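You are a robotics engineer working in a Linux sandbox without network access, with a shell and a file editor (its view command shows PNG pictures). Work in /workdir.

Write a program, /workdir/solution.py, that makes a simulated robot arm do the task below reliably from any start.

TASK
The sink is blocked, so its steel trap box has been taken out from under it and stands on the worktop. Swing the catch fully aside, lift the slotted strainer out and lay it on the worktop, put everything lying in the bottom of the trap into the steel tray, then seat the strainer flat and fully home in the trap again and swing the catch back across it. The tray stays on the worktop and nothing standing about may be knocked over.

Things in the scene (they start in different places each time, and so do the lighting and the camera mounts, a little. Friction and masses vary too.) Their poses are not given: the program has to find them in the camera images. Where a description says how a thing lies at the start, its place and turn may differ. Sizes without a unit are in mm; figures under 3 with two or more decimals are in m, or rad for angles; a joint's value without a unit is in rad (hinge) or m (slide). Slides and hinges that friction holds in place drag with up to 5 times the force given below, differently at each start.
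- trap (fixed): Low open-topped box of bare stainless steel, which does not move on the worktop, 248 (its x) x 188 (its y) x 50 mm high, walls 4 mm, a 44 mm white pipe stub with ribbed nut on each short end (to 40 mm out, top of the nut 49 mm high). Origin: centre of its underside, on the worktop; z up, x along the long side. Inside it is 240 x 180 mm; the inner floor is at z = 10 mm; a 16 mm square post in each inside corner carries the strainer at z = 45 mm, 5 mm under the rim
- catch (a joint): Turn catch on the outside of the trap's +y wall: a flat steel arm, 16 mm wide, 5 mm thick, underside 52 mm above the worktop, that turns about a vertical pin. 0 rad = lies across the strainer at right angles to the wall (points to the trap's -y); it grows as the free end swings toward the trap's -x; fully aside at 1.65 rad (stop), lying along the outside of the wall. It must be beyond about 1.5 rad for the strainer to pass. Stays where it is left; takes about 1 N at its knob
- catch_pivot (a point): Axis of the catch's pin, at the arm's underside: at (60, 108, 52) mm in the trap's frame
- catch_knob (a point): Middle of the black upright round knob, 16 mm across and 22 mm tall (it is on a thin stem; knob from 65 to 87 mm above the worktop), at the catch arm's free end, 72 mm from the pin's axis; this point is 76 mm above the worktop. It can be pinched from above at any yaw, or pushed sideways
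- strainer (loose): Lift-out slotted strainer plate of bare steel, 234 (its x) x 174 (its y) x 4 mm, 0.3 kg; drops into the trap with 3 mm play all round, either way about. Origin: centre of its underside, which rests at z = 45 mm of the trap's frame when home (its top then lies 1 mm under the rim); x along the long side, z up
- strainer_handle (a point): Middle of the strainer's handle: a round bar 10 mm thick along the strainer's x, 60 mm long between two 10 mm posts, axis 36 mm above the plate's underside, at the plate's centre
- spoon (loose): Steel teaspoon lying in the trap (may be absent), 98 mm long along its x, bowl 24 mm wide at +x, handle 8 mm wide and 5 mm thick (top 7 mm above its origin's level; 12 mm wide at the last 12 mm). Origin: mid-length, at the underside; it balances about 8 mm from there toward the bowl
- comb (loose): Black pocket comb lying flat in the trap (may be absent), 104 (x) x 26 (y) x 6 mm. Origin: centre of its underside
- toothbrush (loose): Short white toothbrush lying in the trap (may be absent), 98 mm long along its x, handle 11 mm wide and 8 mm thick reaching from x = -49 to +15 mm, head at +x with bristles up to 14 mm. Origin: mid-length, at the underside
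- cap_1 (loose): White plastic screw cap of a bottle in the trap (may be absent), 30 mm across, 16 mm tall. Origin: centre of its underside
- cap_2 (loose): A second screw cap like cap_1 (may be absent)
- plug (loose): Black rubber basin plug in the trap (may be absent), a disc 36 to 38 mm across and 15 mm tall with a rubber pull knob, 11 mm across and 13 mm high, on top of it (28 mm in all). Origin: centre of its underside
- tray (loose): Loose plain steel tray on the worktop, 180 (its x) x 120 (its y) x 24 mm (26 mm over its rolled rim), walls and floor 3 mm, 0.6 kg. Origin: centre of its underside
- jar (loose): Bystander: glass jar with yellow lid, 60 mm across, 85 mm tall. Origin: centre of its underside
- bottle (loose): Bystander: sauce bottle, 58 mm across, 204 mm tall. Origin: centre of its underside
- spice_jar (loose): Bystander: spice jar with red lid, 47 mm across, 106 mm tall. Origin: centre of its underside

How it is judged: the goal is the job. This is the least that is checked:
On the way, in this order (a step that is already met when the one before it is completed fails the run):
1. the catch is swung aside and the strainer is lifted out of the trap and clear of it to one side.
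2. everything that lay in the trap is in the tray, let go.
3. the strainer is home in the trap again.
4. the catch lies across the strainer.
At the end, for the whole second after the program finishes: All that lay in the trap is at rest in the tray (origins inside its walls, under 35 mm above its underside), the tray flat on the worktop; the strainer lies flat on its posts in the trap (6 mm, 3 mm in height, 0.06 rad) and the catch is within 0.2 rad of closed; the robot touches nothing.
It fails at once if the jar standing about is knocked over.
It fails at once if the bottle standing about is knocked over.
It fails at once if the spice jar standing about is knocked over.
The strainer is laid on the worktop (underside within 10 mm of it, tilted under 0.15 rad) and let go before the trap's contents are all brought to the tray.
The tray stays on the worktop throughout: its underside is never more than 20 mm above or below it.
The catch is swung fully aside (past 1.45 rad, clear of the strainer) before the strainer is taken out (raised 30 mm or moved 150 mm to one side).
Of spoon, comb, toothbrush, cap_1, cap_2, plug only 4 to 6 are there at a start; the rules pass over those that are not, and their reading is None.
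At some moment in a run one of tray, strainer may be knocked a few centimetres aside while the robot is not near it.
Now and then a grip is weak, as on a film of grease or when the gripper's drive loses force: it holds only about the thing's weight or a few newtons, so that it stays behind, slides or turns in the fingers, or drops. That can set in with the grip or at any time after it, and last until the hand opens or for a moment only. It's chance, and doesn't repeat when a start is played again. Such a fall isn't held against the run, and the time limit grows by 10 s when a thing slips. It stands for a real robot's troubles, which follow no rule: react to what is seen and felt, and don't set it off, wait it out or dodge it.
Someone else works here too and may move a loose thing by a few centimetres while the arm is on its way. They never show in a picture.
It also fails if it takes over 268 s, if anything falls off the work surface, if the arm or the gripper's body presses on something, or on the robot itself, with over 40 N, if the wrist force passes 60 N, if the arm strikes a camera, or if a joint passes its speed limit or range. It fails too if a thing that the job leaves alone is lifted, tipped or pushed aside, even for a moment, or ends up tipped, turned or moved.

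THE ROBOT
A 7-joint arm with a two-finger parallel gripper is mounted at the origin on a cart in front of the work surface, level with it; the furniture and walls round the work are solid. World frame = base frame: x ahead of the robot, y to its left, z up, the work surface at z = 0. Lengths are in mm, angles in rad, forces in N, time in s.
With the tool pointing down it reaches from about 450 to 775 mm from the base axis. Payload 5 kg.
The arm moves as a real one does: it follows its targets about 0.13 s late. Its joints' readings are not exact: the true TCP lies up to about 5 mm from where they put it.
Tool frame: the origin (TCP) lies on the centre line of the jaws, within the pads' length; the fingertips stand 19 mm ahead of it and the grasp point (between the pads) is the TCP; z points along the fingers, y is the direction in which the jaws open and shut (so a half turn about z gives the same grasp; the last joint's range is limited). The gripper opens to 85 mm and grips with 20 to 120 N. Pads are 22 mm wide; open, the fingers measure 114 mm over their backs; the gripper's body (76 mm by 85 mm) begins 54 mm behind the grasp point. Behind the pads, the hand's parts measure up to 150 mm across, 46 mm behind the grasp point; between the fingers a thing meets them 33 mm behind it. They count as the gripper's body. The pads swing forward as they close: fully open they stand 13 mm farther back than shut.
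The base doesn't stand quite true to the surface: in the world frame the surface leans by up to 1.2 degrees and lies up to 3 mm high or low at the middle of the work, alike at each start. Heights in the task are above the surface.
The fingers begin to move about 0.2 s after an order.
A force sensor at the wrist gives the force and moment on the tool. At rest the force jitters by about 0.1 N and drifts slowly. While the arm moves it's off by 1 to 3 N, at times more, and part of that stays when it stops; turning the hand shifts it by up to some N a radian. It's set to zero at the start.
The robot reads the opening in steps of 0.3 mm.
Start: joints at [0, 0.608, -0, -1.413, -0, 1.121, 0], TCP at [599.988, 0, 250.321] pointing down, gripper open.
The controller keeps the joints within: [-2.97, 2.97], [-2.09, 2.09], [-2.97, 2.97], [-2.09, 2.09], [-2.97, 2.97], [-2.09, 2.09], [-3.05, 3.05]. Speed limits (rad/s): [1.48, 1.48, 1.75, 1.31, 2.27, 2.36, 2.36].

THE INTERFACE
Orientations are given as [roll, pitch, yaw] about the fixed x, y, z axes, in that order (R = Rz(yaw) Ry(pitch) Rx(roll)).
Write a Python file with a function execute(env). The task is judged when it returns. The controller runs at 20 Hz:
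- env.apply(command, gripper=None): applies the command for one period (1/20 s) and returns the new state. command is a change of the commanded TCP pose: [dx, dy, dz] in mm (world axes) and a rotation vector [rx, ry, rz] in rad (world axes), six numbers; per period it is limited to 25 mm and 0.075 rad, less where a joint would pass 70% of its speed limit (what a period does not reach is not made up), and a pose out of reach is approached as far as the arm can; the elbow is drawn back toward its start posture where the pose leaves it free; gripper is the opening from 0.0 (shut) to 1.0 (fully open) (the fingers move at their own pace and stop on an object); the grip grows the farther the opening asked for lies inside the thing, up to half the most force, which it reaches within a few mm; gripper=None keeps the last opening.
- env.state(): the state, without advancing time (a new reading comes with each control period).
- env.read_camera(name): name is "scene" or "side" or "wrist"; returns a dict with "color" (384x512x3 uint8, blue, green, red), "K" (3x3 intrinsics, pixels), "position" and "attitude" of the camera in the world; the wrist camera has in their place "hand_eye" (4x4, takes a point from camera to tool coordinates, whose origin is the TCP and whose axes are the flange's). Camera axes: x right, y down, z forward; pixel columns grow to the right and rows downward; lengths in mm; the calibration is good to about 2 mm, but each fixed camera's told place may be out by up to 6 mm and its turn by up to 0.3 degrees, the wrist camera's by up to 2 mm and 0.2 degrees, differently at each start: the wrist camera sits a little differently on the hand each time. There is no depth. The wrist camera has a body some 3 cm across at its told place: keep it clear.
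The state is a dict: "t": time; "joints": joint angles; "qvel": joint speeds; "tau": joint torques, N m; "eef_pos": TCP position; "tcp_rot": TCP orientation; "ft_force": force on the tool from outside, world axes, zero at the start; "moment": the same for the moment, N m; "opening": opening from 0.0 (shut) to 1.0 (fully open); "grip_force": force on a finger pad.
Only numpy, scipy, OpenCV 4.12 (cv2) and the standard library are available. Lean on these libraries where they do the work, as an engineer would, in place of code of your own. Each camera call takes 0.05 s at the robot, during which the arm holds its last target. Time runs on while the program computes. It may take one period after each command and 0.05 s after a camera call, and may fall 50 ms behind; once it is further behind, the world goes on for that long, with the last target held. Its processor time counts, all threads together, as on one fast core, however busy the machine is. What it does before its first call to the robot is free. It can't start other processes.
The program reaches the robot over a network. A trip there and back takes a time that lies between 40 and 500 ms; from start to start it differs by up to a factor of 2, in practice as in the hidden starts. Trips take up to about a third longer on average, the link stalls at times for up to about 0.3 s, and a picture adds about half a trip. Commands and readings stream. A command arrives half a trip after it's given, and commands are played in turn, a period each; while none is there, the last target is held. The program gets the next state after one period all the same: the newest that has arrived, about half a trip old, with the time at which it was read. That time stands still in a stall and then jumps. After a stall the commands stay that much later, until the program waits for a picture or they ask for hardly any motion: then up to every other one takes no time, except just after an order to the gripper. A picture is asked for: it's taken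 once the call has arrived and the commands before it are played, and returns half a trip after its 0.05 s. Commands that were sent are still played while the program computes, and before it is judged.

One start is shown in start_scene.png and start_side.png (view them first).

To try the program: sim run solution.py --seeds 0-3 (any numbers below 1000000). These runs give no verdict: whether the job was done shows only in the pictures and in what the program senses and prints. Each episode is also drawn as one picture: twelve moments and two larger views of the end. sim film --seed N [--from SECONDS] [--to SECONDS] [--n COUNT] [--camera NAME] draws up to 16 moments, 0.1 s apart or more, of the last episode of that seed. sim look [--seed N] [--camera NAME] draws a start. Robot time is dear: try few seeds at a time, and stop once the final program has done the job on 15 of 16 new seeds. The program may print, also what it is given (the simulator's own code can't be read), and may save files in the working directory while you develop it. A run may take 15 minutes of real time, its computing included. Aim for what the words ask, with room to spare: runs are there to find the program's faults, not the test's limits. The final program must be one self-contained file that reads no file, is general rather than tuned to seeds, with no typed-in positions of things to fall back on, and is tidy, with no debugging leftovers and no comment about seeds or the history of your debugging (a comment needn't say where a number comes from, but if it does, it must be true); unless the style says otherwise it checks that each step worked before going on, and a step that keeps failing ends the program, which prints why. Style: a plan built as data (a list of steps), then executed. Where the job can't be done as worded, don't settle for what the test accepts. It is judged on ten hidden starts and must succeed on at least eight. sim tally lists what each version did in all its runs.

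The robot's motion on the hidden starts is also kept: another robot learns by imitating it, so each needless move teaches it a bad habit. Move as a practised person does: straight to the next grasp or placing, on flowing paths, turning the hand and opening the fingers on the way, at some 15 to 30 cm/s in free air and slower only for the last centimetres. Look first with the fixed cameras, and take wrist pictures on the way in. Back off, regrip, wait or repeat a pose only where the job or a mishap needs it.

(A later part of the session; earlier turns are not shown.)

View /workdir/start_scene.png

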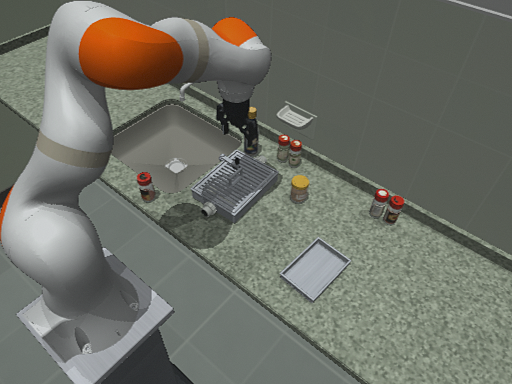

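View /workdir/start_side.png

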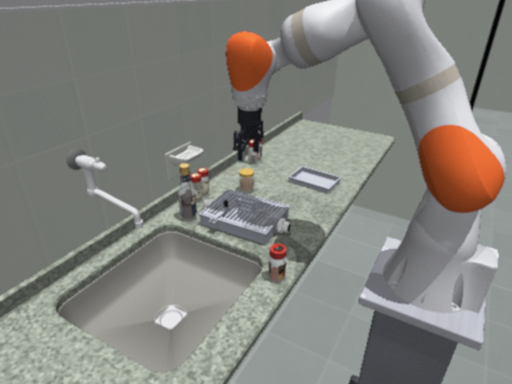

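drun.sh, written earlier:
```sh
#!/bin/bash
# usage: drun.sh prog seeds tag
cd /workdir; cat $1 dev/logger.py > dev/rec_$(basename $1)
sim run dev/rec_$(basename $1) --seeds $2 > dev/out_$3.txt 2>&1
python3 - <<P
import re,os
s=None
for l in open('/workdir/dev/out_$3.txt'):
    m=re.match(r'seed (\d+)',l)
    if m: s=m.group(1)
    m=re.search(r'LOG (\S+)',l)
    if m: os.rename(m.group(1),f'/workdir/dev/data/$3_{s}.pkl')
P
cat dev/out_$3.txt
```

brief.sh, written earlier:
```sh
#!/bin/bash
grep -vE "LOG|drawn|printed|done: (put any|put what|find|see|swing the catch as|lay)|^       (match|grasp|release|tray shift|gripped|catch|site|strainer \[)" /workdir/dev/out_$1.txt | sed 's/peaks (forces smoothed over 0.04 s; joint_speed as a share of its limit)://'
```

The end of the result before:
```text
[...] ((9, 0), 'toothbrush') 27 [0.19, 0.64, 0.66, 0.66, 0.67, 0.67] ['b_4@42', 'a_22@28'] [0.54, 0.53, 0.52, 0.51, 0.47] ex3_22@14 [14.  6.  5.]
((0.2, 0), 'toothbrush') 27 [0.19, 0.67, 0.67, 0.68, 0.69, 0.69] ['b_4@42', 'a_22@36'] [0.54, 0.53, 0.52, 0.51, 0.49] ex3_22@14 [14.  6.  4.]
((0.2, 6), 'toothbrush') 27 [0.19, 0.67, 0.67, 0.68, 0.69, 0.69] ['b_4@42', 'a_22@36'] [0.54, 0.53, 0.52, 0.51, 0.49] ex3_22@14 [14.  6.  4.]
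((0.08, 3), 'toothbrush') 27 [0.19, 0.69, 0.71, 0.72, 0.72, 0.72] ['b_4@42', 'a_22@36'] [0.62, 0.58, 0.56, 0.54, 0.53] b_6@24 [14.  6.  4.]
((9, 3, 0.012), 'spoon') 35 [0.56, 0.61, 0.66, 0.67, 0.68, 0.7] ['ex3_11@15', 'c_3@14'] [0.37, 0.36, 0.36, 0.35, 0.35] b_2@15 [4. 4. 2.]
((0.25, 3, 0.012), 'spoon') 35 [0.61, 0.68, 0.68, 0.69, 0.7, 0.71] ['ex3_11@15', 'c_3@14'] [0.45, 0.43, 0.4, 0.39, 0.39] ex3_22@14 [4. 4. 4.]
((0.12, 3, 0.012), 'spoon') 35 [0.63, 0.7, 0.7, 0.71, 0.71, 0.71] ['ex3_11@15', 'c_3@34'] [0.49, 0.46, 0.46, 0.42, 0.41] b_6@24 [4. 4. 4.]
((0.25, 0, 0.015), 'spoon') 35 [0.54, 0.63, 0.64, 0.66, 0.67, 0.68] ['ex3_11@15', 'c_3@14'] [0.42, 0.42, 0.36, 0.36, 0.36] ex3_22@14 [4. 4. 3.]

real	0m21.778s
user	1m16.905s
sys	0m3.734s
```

```bash
cd /workdir && wc -l solution.py && sed -n 1,620p solution.py
```

```bash
cd /workdir && sed -n 620,1300p solution.py
```

```bash
cd /workdir/dev && ls . data && cat lib.py logger.py drun.sh brief.sh mkds.py evds.py t20.py show.py sh2.py
```

```text
1340 solution.py
"""Empties a sink trap: catch aside, strainer out, contents into the tray, strainer home, catch across.

Everything is planned in the worktop's frame (z = 0 on the worktop; mm and rad). A pose is
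(x, y, z, yaw), with (roll, pitch) added for a tilted thing. The hand always points straight at the
worktop; its jaws open along its y and its camera looks ahead along its x. PLAN, at the end of the
file, lists the steps.
"""
from collections import namedtuple

import cv2
import numpy as np
from scipy.optimize import differential_evolution, least_squares
from scipy.spatial import ConvexHull
from scipy.spatial.transform import Rotation

cv2.setNumThreads(1)


class StepFailed(Exception):
    pass


# ---------------------------------------------------------------- geometry


def frame(x=0.0, y=0.0, z=0.0, yaw=0.0, roll=0.0, pitch=0.0):
    matrix = np.eye(4)
    matrix[:3, :3] = Rotation.from_euler("xyz", [roll, pitch, yaw]).as_matrix()
    matrix[:3, 3] = x, y, z
    return matrix


def transform(matrix, points):
    return np.asarray(points, float) @ matrix[:3, :3].T + matrix[:3, 3]


def world(pose, points):
    return transform(frame(*pose), points)


def local(pose, points):
    return transform(np.linalg.inv(frame(*pose)), points)


def place(pose, x, y, z, yaw=0.0):
    """The pose that has these coordinates in the frame of another pose."""
    return np.r_[world(pose, [x, y, z]), pose[3] + yaw]


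def relative(pose, other):
    """The inverse of place()."""
    return np.r_[local(pose, other[:3]), other[3] - pose[3]]


def above(pose, z):
    return np.array([pose[0], pose[1], z, pose[3]])


def along(*poses):
    return np.concatenate([np.linspace(a, b, 14) for a, b in zip(poses, poses[1:])])


def wrap(angle, period=2 * np.pi):
    return (angle + period / 2) % period - period / 2


def grid(x0, x1, y0, y1, step, z):
    x, y = np.meshgrid(np.arange(x0, x1, step), np.arange(y0, y1, step), indexing="ij")
    return np.stack([x, y, np.full(x.shape, z)], -1).astype(float)


def box_distance(x, y, half_x, half_y):
    """Signed distance of points from a centred rectangle."""
    x, y = np.abs(x) - half_x, np.abs(y) - half_y
    return np.hypot(np.maximum(x, 0), np.maximum(y, 0)) + np.minimum(np.maximum(x, y), 0)


def corners(length, width, *heights):
    return np.array([[a * length / 2, b * width / 2, z] for z in heights
                     for a, b in ((1, 1), (-1, 1), (-1, -1), (1, -1))])


# ---------------------------------------------------------------- the workplace and its things

# How the worktop lies under the robot's base, measured by touching it with the fingertips.
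WORKTOP = frame(z=6.4, roll=-0.0112, pitch=0.007)
TO_WORKTOP = np.linalg.inv(WORKTOP)
FRONT_EDGE, BACK_EDGE, SINK_EDGE = 332.0, 875.0, 150.0

TRAP_SIZE, TRAY_SIZE, STRAINER_SIZE = (248, 188, 50), (180, 120, 26), (234, 174, 4)
TRAP_HULL = np.r_[corners(248, 188, 0), corners(252, 192, 49, 51)]
TRAY_HULL = np.r_[corners(180, 120, 0), corners(184, 124, 23, 25)]
STRAINER_HULL = corners(234, 174, 0, 4)
SEAT = 45.0  # height of the strainer's underside when it is home
BAR = 36.0  # height of the handle's axis over that underside
BAR_GRIP = np.array([5.0, 0.0, 3.0])  # TCP from the handle's middle; keeps the plate's front edge in view

CATCH_SHUT, CATCH_ASIDE = 0.03, 1.64
# Ways to hold the knob: loosely, turning with the catch, or, where that has no room, pinched without turning.
KnobHold = namedtuple("KnobHold", "yaw_shut yaw_aside opening overshoot")
KNOB_HOLDS = KnobHold(1.3, 0.15, 18.5, 0.035), KnobHold(1.57, 1.57, 15.3, 0.07), KnobHold(-1.57, -1.57, 15.3, 0.07)

# A flat place that small things can lie on: half sizes inside, heights of floor and rim.
Basin = namedtuple("Basin", "pose half_x half_y floor rim")
Thing = namedtuple("Thing", "name pose length width height certainty", defaults=(0.0,))

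# Where each thing goes, in the tray's frame; the long ones lie along its x.
SLOTS = {"plug": [(62, 0)], "cap": [(49, 35), (49, -35)],
         "comb": [(-28, 0)], "toothbrush": [(-28, -30)], "spoon": [(-28, 31)]}


def knob_place(trap, angle, z=0.0):
    angle = np.asarray(angle, float)
    return world(trap, np.stack([60 - 72 * np.sin(angle), 108 - 72 * np.cos(angle), z + 0 * angle], -1))


# ---------------------------------------------------------------- motion

PERIOD, FULL_OPENING, REACH = 0.05, 85.0, 806.0
Leg = namedtuple("Leg", "pose speed blend opening", defaults=(280.0, 40.0, None))


def tip_reach(opening):
    """How far the fingertips stand ahead of the TCP; they swing back as the hand opens."""
    return 19.0 + 0.935 * (np.sqrt(57.15 ** 2 - (opening / 2 - 4.9) ** 2) - 56.94)


def joint_angles(poses):
    """Base, shoulder, elbow and last joint for hand poses."""
    x, y, z, yaw = np.atleast_2d(poses).T
    out, up = np.hypot(x, y), z - 72.0
    span = np.minimum(np.hypot(out, up), 815.0)
    elbow = np.arccos(np.clip((span ** 2 - 420.0 ** 2 - 400.0 ** 2) / (2 * 420.0 * 400.0), -1, 1))
    shoulder = np.arctan2(out, up) - np.arctan2(400 * np.sin(elbow), 420 + 400 * np.cos(elbow))
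    base = np.arctan2(y, x)
    return np.stack([base, shoulder, elbow, base - yaw], -1)


def within_reach(pose):
    """The pose, moved toward or away from the base as far as the arm needs."""
    out, far = np.hypot(pose[0], pose[1]), np.sqrt(REACH ** 2 - (pose[2] - 72.0) ** 2)
    return np.r_[pose[:2] * np.clip(out, 430.0, far) / out, pose[2:]]


def turns_of(pose, step):
    """The pose turned by each multiple of step that the last joint allows."""
    base = np.arctan2(pose[1], pose[0])
    yaws = pose[3] + step * np.arange(np.ceil((base - 2.8 - pose[3]) / step), (base + 2.8 - pose[3]) / step)
    return np.c_[np.tile(pose[:3], (len(yaws), 1)), yaws]


def nearest_turn(pose, yaw):
    """Of the two ways round that give the same grasp, the one nearer to yaw."""
    return min(turns_of(pose, np.pi), key=lambda turned: abs(turned[3] - yaw))


def rounded_path(knots, legs):
    """Closely spaced points along the legs with the corners rounded, and the leg each belongs to."""
    chords = np.diff(knots, axis=0)
    lengths = np.linalg.norm(chords, axis=1) + 1e-9
    room = lengths / 2
    room[[0, -1]] = 0.9 * lengths[[0, -1]]
    points, owner, here = [knots[:1]], [[0]], knots[0]
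    for i, leg in enumerate(legs):
        following = min(i + 1, len(legs) - 1)
        cut = min(leg.blend, room[i], room[following]) if following > i else 0
        before = knots[i + 1] - chords[i] * cut / lengths[i]
        after = knots[i + 1] + chords[following] * cut / lengths[following]
        line = np.linspace(here, before, int(np.linalg.norm(before - here) * 2) + 2)[1:]
        t = np.linspace(0, 1, int(cut * 4) + 2)[1:, None]
        points += [line, (1 - t) ** 2 * before + 2 * t * (1 - t) * knots[i + 1] + t ** 2 * after]
        owner += [np.full(len(line), i), np.where(t[:, 0] > 0.5, following, i)]
        here = after
    points, owner = np.concatenate(points), np.concatenate(owner)
    distinct = np.r_[True, np.linalg.norm(np.diff(points, axis=0), axis=1) > 1e-4]
    return points[distinct], owner[distinct]


def trajectory(start, legs, acceleration=800.0):
    """One pose per period along the legs, within the joints' speeds, and the leg each belongs to."""
    scale = np.array([1, 1, 1, 150.0])
    points, owner = rounded_path(np.array([start] + [leg.pose for leg in legs], float) * scale, legs)
    if len(points) < 3:
        return [legs[-1].pose], [len(legs) - 1]
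    gaps = np.linalg.norm(np.diff(points, axis=0), axis=1)
    distance = np.r_[0, np.cumsum(gaps)]
    tangent = np.gradient(points, distance, axis=0)
    curvature = np.linalg.norm(np.gradient(tangent, distance, axis=0), axis=1)
    joint_rate = np.abs(np.gradient(joint_angles(points / scale), distance, axis=0))
    speed = np.min([np.array([leg.speed for leg in legs])[owner],
                    np.sqrt(1.5 * acceleration / (curvature + 1e-9)),
                    1.35 * scale[3] / (np.abs(tangent[:, 3]) + 1e-9),
                    (np.array([0.85, 0.85, 0.75, 1.4]) / (joint_rate + 1e-9)).min(1)], 0)
    speed[[0, -1]] = 0
    gain = 2 * acceleration * distance
    speed = np.sqrt(np.minimum(np.minimum.accumulate(speed ** 2 - gain) + gain,
                               np.minimum.accumulate((speed ** 2 + gain)[::-1])[::-1] - gain).clip(0))
    times = np.r_[0, np.cumsum(2 * gaps / (speed[1:] + speed[:-1] + 1e-6))]
    ticks = np.linspace(0, times[-1], int(np.ceil(times[-1] / PERIOD)) + 1)[1:]
    poses = np.stack([np.interp(ticks, times, column) for column in points.T], -1) / scale
    return poses, owner[np.minimum(np.searchsorted(times, ticks), len(owner) - 1)]


class Arm:
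    """Streams hand poses to the controller and keeps track of what it has been told."""

    def __init__(self, env):
        self.env = env
        self.state = env.state()
        self.target = self.measured()
        self.pose = np.r_[self.target[:3, 3], np.arctan2(self.target[1, 0], self.target[0, 0])]
        self.ordered = FULL_OPENING

    def measured(self):
        roll, pitch, yaw = self.state["tcp_rot"]
        return TO_WORKTOP @ frame(*self.state["eef_pos"], yaw, roll, pitch)

    @property
    def opening(self):
        return self.state["opening"] * FULL_OPENING

    @property
    def force(self):
        return np.array(self.state["ft_force"], float)

    def holding(self):
        return self.ordered == 0 and self.opening > 2.5

    def empty(self):
        return not self.holding()

    def send(self, pose):
        goal = frame(*pose, roll=np.pi)
        turn = Rotation.from_matrix(goal[:3, :3] @ self.target[:3, :3].T).as_rotvec()
        shift = goal[:3, 3] - self.target[:3, 3]
        command = np.r_[WORKTOP[:3, :3] @ shift, WORKTOP[:3, :3] @ turn]
        self.state = self.env.apply(command, self.ordered / FULL_OPENING)
        self.target, self.pose = goal, np.array(pose, float)

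    def move(self, *legs, stop=None):
        """Follows the legs in one motion; returns False if stop() ended it early."""
        for pose, index in zip(*trajectory(self.pose, legs)):
            if legs[index].opening is not None:
                self.ordered = legs[index].opening
            self.send(pose)
            if stop and stop():
                return False
        return True

    def lower(self, goal, speed=60.0, limit=14.0, opening=None):
        """Down to the goal, slowly at the end. Backs off and returns False if something is in the way."""
        rest = self.force
        legs = [Leg(above(goal, goal[2] + rise), pace, 20, opening) for rise, pace in ((30, 220), (12, 160))
                if self.pose[2] > goal[2] + rise + 5]
        if self.move(*legs, Leg(goal, speed, 0, opening), stop=lambda: np.linalg.norm(self.force - rest) > limit):
            return True
        clear = self.measured()[2, 3] + 4
        while self.pose[2] < clear:
            self.send(above(self.pose, min(self.pose[2] + 9, clear)))
        return False

    def settle(self, within):
        for _ in range(20):
            if np.linalg.norm(self.measured()[:3, 3] - self.pose[:3]) < within:
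                return
            self.send(self.pose)

    def grip(self, opening):
        """Orders an opening and waits until the fingers have got there or stopped on a thing."""
        start, began = self.opening, self.state["t"]
        self.ordered = opening
        for _ in range(40):
            before, then = self.opening, self.state["t"]
            self.send(self.pose)
            under_way = abs(self.opening - start) > 2 or self.state["t"] > began + 0.7
            stopped = self.state["t"] > then + 0.03 and abs(self.opening - before) < 0.5
            if abs(self.opening - opening) < 1 or (under_way and stopped):
                break
        return self.opening

    def picture(self, name):
        if name == "wrist":
            self.settle(3.0)
        shot = self.env.read_camera(name)
        self.state = self.env.state()
        if name != "wrist":
            roll, pitch, yaw = shot["attitude"]
            return Picture(shot, TO_WORKTOP @ frame(*shot["position"], yaw, roll, pitch))
        tool = self.measured()
        picture = Picture(shot, tool @ np.asarray(shot["hand_eye"]))
        picture.hide(transform(tool, piece) for piece in hand_pieces(self.opening))
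        return picture


def hand_pieces(opening):
    """Convex pieces, in the tool frame, that together cover the hand as the wrist camera sees it."""
    gap, tip = opening / 2, tip_reach(opening)
    pad = [(12, gap - 1.5, gap + 8.5, tip + 1), (13, gap - 1.5, gap + 10, tip - 40)]
    finger = [(10, gap + 3, gap + 17, tip - 14), (12, gap - 1, gap + 18, tip - 41), (16, gap / 2 - 2, gap + 8, tip - 60)]
    links = [(11, gap + 5, gap + 36, tip - 45), (12, 0, 80, -90), (15, 0, 30, -52)]
    return [np.array([[a * x, side * y, z] for x, y0, y1, z in piece for y in (y0, y1) for a in (-1, 1)])
            for piece in (pad, finger, links) for side in (-1, 1)]


# ---------------------------------------------------------------- seeing the large things


class Picture:
    """A camera image with its pose. Chroma (greenness) tells steel from worktop in light and shade alike."""

    def __init__(self, shot, pose):
        self.color, self.K, self.pose = shot["color"], np.asarray(shot["K"], float), pose
        linear = self.color.astype(np.float32)
        self.grey = cv2.transform(linear, np.full((1, 3), 1 / 3))
        self.chroma = cv2.transform(cv2.log(linear + 4), np.array([[-0.65, 1.0, -0.35]]))
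        self.chroma[self.grey < 28] = np.nan
        self.levels = None

    def cover(self, bodies):
        """The pixels that convex bodies take up."""
        mask = np.zeros(self.grey.shape, np.uint8)
        for body in bodies:
            pixels = np.clip(np.round(self.project(body)), -5000, 5000).astype(np.int32)
            cv2.fillConvexPoly(mask, cv2.convexHull(pixels), 1)
        return mask > 0

    def hide(self, bodies):
        mask = self.cover(bodies)
        self.grey[mask] = self.chroma[mask] = np.nan

    def project(self, points):
        rays = (np.asarray(points, float) - self.pose[:3, 3]) @ (self.pose[:3, :3] @ self.K.T)
        return rays[..., :2] / np.maximum(rays[..., 2:], 1.0)

    def at_height(self, pixel, z):
        ray = self.pose[:3, :3] @ np.linalg.solve(self.K, [pixel[0], pixel[1], 1.0])
        return self.pose[:3, 3] + ray * (z - self.pose[2, 3]) / ray[2]

    @staticmethod
    def sample(image, pixels):
        return cv2.remap(image, pixels.astype(np.float32), None, cv2.INTER_LINEAR,
                         borderMode=cv2.BORDER_CONSTANT, borderValue=np.nan)

    def plan_view(self, image, corner, shape):
        """The image on a level plane in 1 mm cells: rows along the corner pose's x, columns along its y."""
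        homography = self.K @ (np.linalg.inv(self.pose) @ frame(*corner))[:3, [1, 0, 3]]
        return cv2.warpPerspective(image, homography, shape[::-1], flags=cv2.INTER_LINEAR | cv2.WARP_INVERSE_MAP,
                                   borderValue=(np.nan,) * 3)

    def tones(self):
        """Log brightness and two log colour ratios."""
        blue, green, red = cv2.split(cv2.log(self.color.astype(np.float32) + 8))
        return cv2.merge([np.log(self.grey + 8), red - green, blue - green])

    def measure_levels(self, trap=None):
        """Chroma of the steel (read off the trap once that is found) and of the worktop."""
        ground = grid(FRONT_EDGE + 20, BACK_EDGE - 20, -750, SINK_EDGE - 10, 6, 0)
        worktop = np.nanpercentile(self.sample(self.chroma, self.project(ground)), 70)
        steel = worktop - 0.06
        if trap is not None:
            steel = np.nanmedian(self.sample(self.chroma, self.project(world(trap, grid(-90, 90, -70, 70, 4, 50)))))
        self.levels = steel, worktop
        return self.levels

    def greenness(self, pixels):
        """0 on steel, 1 on the worktop, 0.5 where the picture says nothing."""
        steel, worktop = self.levels
        share = (self.sample(self.chroma, pixels) - steel) / (worktop - steel)
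        return np.nan_to_num(np.clip(share, -0.3, 1.3), nan=0.5)


def search_box(picture, size, area, yaws, skip=()):
    """Rough pose of a steel box: the best rectangle of steel ringed by worktop, centred within the area."""
    cell = 4
    radius = int((np.hypot(*size[:2]) / 2 + 35) / cell)
    ground = grid(*np.add(area, np.array([-1, 1, -1, 1]) * radius * cell), cell, size[2] / 2)
    steel = 1 - np.clip(picture.greenness(picture.project(ground)), 0, 1)
    steel[(ground[..., 1] > SINK_EDGE + 10) | (ground[..., 0] < FRONT_EDGE)] = 0.3
    for pose, length, width in skip:
        steel[(np.abs(local(pose, ground)[..., :2]) < [length / 2, width / 2]).all(-1)] = 0.3
    x, y = np.mgrid[-radius:radius + 1, -radius:radius + 1] * cell
    best, pose = -np.inf, None
    for yaw in yaws:
        cos, sin = np.cos(yaw), np.sin(yaw)
        outside = box_distance(x * cos + y * sin, y * cos - x * sin, size[0] / 2, size[1] / 2)
        edge, ring = np.abs(outside + 8) < 8, np.abs(outside - 0.3 * size[2] - 8) < 8
        body = (outside < 0) / np.sum(outside < 0) + edge / edge.sum()
        score = cv2.matchTemplate(steel, np.float32(body / 2 - ring / ring.sum()), cv2.TM_CCORR)
        if score.max() > best:
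            i, j = np.unravel_index(score.argmax(), score.shape)
            best, pose = score.max(), np.r_[ground[i + radius, j + radius, :2], 0, yaw]
    return pose


def outline_edges(picture, pose, hull, reach):
    """Where the picture turns from steel to worktop, within reach pixels of a convex body's outline."""
    pixels = picture.project(world(pose, hull))
    ring = cv2.convexHull(pixels.astype(np.float32), returnPoints=False)[:, 0]
    points, normals = [], []
    for a, b in zip(ring, np.roll(ring, -1)):
        side = pixels[b] - pixels[a]
        length = np.hypot(*side)
        if length > 10:
            t = np.linspace(3 / length, 1 - 3 / length, min(int(length / 3), 70))[:, None]
            normal = np.array([side[1], -side[0]]) / length
            points.append(hull[a] * (1 - t) + hull[b] * t)
            normals.append(np.tile(normal * np.sign(normal @ (pixels[a] - pixels.mean(0))), (len(t), 1)))
    points, normals = np.concatenate(points), np.concatenate(normals)
    start, half = picture.project(world(pose, points)), 8
    offsets = np.arange(-2 * reach - half, 2 * reach + half + 1) / 2
    across = start[:, None] + normals[:, None] * offsets[:, None]
    sideways = (normals[:, ::-1] * [1, -1])[:, None]
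    profile = np.mean([picture.greenness(across + k * sideways) for k in (-1, 0, 1)], 0)
    windows = np.lib.stride_tricks.sliding_window_view(profile, 2 * half, axis=1)
    step = (windows[..., half:].mean(-1) - windows[..., :half].mean(-1)).argmax(1)
    window = windows[np.arange(len(points)), step]
    inner, outer = window[:, :5].mean(1), window[:, -5:].mean(1)
    rise = (window[:, 4:-4] - inner[:, None]).sum(1) / np.maximum(outer - inner, 0.3)
    edges = start + normals * (offsets[step + half] + 1.75 - rise / 2)[:, None]
    good = (inner < 0.3) & (outer > 0.65)
    return points[good], normals[good], edges[good]


def fit_outline(picture, guess, hull, slack=(10, 10, 0, 0.05), reaches=(10, 5, 3)):
    """Refines the coordinates that have slack. Also returns how many edge points fix the weaker direction."""
    guess, free = np.array(guess, float), np.flatnonzero(slack)
    pose, slack = guess.copy(), np.array(slack)[free]
    for reach in reaches:
        points, normals, edges = outline_edges(picture, pose, hull, reach)

        def misfit(values):
            pose[free] = values
            return np.r_[((picture.project(world(pose, points)) - edges) * normals).sum(1),
                         (values - guess[free]) / slack]

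        fit = least_squares(misfit, pose[free], loss="soft_l1" if reach > 4 else "cauchy", f_scale=0.5,
                            x_scale=slack, max_nfev=15, xtol=1e-6, ftol=1e-3)
        pose[free] = fit.x
    agreeing = normals[np.abs(fit.fun[:len(normals)]) < 1.2]
    return pose, np.linalg.eigvalsh(agreeing.T @ agreeing)[0]


def find_box(picture, last, size, hull, skip):
    """A steel box on the worktop that may have been pushed a little from its last pose; None if not seen."""
    area = np.repeat(last[:2], 2) + [-64, 65, -64, 65]
    rough = search_box(picture, size, area, last[3] + np.arange(-0.48, 0.49, 0.08), skip)
    pose, support = fit_outline(picture, rough, hull)
    return pose if support > 8 else None


def catch_angle(picture, trap):
    """The angle at which the black knob stands out most from what is round it."""
    angles = np.arange(-0.3, 1.8, 0.005)

    def brightness(radius, *heights):
        ring = [[radius * np.cos(a), radius * np.sin(a), z] for z in heights for a in np.arange(12) * np.pi / 6]
        values = picture.sample(picture.grey, picture.project(knob_place(trap, angles)[:, None] + ring))
        return np.log(np.nan_to_num(values, nan=110) + 10)

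    knob = np.c_[brightness(7, 85, 76, 67), brightness(3, 85, 76, 67)].mean(1)
    contrast = np.median(brightness(17, 76), axis=1) - knob
    best = contrast.argmax()
    if contrast[best] < 0.2:
        raise StepFailed("the catch's knob is not to be seen")
    weight = np.maximum(knob[best] + 0.1 - knob, 0) * (np.abs(angles - angles[best]) < 0.12)
    return (angles * weight).sum() / weight.sum()


def coloured_lids(picture, hues, saturation, z):
    """(x, y, width) of the patches of one colour, taken to lie at height z."""
    hue, strength, value = cv2.split(cv2.cvtColor(picture.color, cv2.COLOR_BGR2HSV))
    mask = np.isin(hue, hues) & (strength > saturation) & (value > 40)
    _, _, stats, centres = cv2.connectedComponentsWithStats(mask.astype(np.uint8))
    lids = []
    for stat, centre in zip(stats[1:], centres[1:]):
        point = picture.at_height(centre, z)
        depth = (point - picture.pose[:3, 3]) @ picture.pose[:3, 2]
        if 20 < stat[cv2.CC_STAT_AREA] < 700 and FRONT_EDGE < point[0] < BACK_EDGE and abs(point[1]) < 700:
            lids.append(np.r_[point[:2], stat[cv2.CC_STAT_WIDTH] * depth / picture.K[0, 0]])
    return lids


def find_bystanders(scene, side):
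    """The jars and the bottle as posts, found by their yellow and red lids."""
    yellow, red = np.arange(16, 31), np.r_[0:6, 173:180]
    jars = [lid for lid in coloured_lids(scene, yellow, 110, 77) if lid[2] > 45]
    if not jars:
        raise StepFailed("the jar is not to be seen")
    jar = min(jars, key=lambda lid: abs(lid[2] - 60))
    jar_as_bottle = side.at_height(side.project([jar[0], jar[1], 77]), 185)
    bottles = [lid for lid in coloured_lids(side, yellow, 95, 185)
               if 15 < lid[2] < 42 and np.hypot(*(lid[:2] - jar_as_bottle[:2])) > 50]
    if not bottles:
        raise StepFailed("the bottle is not to be seen")
    bottle = min(bottles, key=lambda lid: lid[1])
    posts = [[*jar[:2], 31, 85], [*bottle[:2], 34, 150], [*bottle[:2], 23, 204]]
    for picture in (scene, side):
        for x, y, width in coloured_lids(picture, red, 140, 96):
            if 30 < width < 75 and all(np.hypot(x - post[0], y - post[1]) > 30 for post in posts[3:]):
                posts.append([x, y, 25, 106])
    return np.array(posts)


def resting_pose(x, y, yaw, posts):
    """How the strainer comes to lie at this place, on the worktop and on whatever posts are under it."""
    points = local((x, y, 0, yaw), posts[:, [0, 1, 3]])
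    points = np.r_[points[(np.abs(points[:, :2]) < [118, 88]).all(1)], corners(236, 176, 0), [[0, 0, -50]]]
    faces = ConvexHull(points).equations
    nx, ny, nz, offset = min(faces[faces[:, 2] > 0.3], key=lambda face: -face[3] / face[2])
    return np.array([x, y, -offset / nz, yaw, -np.arcsin(ny), np.arctan2(nx, nz)])


def find_fallen_strainer(picture, guess, posts):
    """The resting pose that best accounts for the steel in a picture from which all else has been hidden."""
    steel, worktop = picture.levels
    known = ~np.isnan(picture.chroma)
    share = cv2.blur(np.where(known, (picture.chroma - steel) / (worktop - steel), 1).astype(np.float32), (3, 3))
    plate = cv2.morphologyEx(np.uint8(share < 0.45), cv2.MORPH_OPEN, np.ones((2, 2)))
    plate = cv2.morphologyEx(plate, cv2.MORPH_CLOSE, cv2.getStructuringElement(cv2.MORPH_ELLIPSE, (13, 13)))
    gain = np.where(known, 2.0 * plate - 1, 0)

    def cost(shift):
        pose = resting_pose(*guess[[0, 1, 3]] + shift, posts)
        return 0.02 * np.sum((shift * [1, 1, 100]) ** 2) - gain[picture.cover([world(pose, STRAINER_HULL)])].sum()

    found = differential_evolution(cost, [(-110, 110), (-110, 110), (-0.6, 0.6)], x0=np.zeros(3), popsize=12,
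                                   maxiter=35, tol=1e-3, polish=False, rng=np.random.default_rng(0))
    return resting_pose(*guess[[0, 1, 3]] + found.x, posts)


# ---------------------------------------------------------------- seeing the small things
# An outline is a list of parts; a part has one row per edge point: x, y, direction of the outward normal.


def arc_part(x, radius, first, last, count=8):
    angles = np.linspace(first, last, count, endpoint=False)
    return np.c_[x + radius * np.cos(angles), radius * np.sin(angles), angles]


def ring_parts(x, radius, count):
    return [arc_part(x, radius, a, a + 2 * np.pi / count) for a in np.arange(count) * 2 * np.pi / count]


def side_parts(x0, x1, half, count=8):
    return [np.c_[np.linspace(x0, x1, count), np.full(count, side * half), np.full(count, side * np.pi / 2)]
            for side in (-1, 1)]


def end_parts(x, half, count=3):
    return [np.c_[np.full(count, side * x), np.linspace(-half, half, count), np.full(count, (1 - side) * np.pi / 2)]
            for side in (-1, 1)]


def merged(parts, turn=0.0):
    """One part made of several; a half turn makes the step in brightness go the other way."""
    return [np.concatenate(parts) + [0, 0, turn]]


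COMB = side_parts(-48, -3, 12.5) + side_parts(3, 48, 12.5) + merged(end_parts(52, 8))
TOOTHBRUSH = (side_parts(-45, -17, 4.3) + side_parts(-14, 13, 4.3)
              + merged(end_parts(48, 2.5) + side_parts(18, 22, 2.5, 2) + side_parts(28, 45, 5.1, 3)))
SPOON = (side_parts(-34, 22, 2.9, 14) + ring_parts(37, 6.2, 2)
         + merged(side_parts(-34, 22, 5) + [arc_part(37, 11.5, -2.4, 2.8, 14)], np.pi))

# levels: heights of the outline and of a lower one on the camera's side; contrast: step in log brightness going into the thing;
# turns: the angle after which it looks the same again; score: the least that counts as a match.
Look = namedtuple("Look", "size outline levels blur contrast turns score brushing run any_step colour", defaults=(0.0, 0, 9.0, 0.0))
LOOKS = {
    "comb": Look((104, 26, 6), COMB, (4,), 2.0, -0.6, np.pi, 0.45),
    "plug": Look((38, 38, 28), ring_parts(0, 18.5, 4), (15, 1), 2.0, -0.6, 0, 0.55),
    "cap": Look((30, 30, 16), ring_parts(0, 14.5, 4), (16, 1), 1.2, 0.12, 0, 0.58),
    "toothbrush": Look((98, 11, 14), TOOTHBRUSH, (6,), 0.9, 0.06, 2 * np.pi, 0.5, 3.0),
    "spoon": Look((98, 8, 7), SPOON, (3.5,), 0.9, 0.02, 2 * np.pi, 0.35, 6.0),
}
CAP_ON_EDGE = Look((30, 17, 30), side_parts(-11, 11, 8) + merged(end_parts(14, 5)), (22,), 1.2, 0.12, np.pi, 0.6)
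PLATE = Look(STRAINER_SIZE, merged(side_parts(-10, 100, 86.7, 20) + end_parts(116.7, 65, 16)[1:]), (4,), 0.8, 0.1, np.pi, 0.4)
DIRECTIONS = 16


def edge_responses(view, look):
    """For each direction, how much each cell looks like the thing's edge with that outward normal.

    A step of the expected sign counts in full. A step of the other sign (shadows do that) or of colour
    counts for less. The floor is brushed along the rows, so edges that run that way have to be stronger.
    """
    hidden = np.isnan(view[..., 0])
    view[hidden] = 4.6, 0, 0
    smooth = cv2.GaussianBlur(view, (0, 0), look.blur)
    smooth[..., 1:] = cv2.GaussianBlur(view[..., 1:], (0, 0), 1.5) * look.colour
    gx, gy = (cv2.Sobel(smooth, cv2.CV_32F, *order, scale=-0.31 * look.blur / look.contrast) for order in ((0, 1), (1, 0)))
    hidden = cv2.dilate(hidden.astype(np.uint8), np.ones((int(2 * look.blur + 1) * 2 + 1,) * 2)) > 0
    gx[hidden] = gy[hidden] = 0
    if look.brushing:
        streaks = np.ma.median(np.ma.array(gy[..., 0], mask=hidden)[::5], axis=0).filled(0)
        gy[..., 0] -= np.where((~hidden).sum(0) > 130, streaks, 0)
    total = np.ones((1, 3))
    xx, xy, yy = (cv2.transform(a * b, total) for a, b in ((gx, gx), (gx, gy), (gy, gy)))
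    weight = 0.8 / (xx + yy + np.float32((look.any_step / look.contrast) ** 2))
    gx, gy = np.ascontiguousarray(gx[..., 0]), np.ascontiguousarray(gy[..., 0])
    responses = np.empty((DIRECTIONS,) + hidden.shape, np.float32)
    for k in range(DIRECTIONS // 2):
        cos, sin = np.cos(2 * np.pi * k / DIRECTIONS), np.sin(2 * np.pi * k / DIRECTIONS)
        across, lengthwise = cv2.addWeighted(gx, cos, gy, sin, 0), cv2.addWeighted(gx, -sin, gy, cos, 0)
        if look.run:
            x, y = np.mgrid[-look.run:look.run + 1, -look.run:look.run + 1]
            line = np.maximum(1 - np.abs(x * cos + y * sin), 0) * (np.hypot(x, y) < look.run + 0.5)
            across, lengthwise = (cv2.filter2D(slope, -1, line / line.sum()) for slope in (across, lengthwise))
        size = across * across + lengthwise * lengthwise + 1e-9
        signed = across * across * across / (size * np.sqrt(size + np.float32(0.5 + look.brushing * sin * sin)))
        unsigned = cv2.addWeighted(xx - yy, cos * cos - sin * sin, xy, 4 * cos * sin, 0) * weight - 0.3 * (1 - weight * (xx + yy) / 0.8)
        responses[k], responses[k + DIRECTIONS // 2] = np.maximum(signed, unsigned), np.maximum(-signed, unsigned)
    responses[:, hidden] = 0.1
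    return responses


def match_outline(responses, outline, window, yaws):
    """Best (score, row, column, yaw) of an outline whose origin lies within a window of cells."""
    i0, i1, j0, j1 = window
    best = (-np.inf, i0, j0, 0)
    for yaw in yaws:
```

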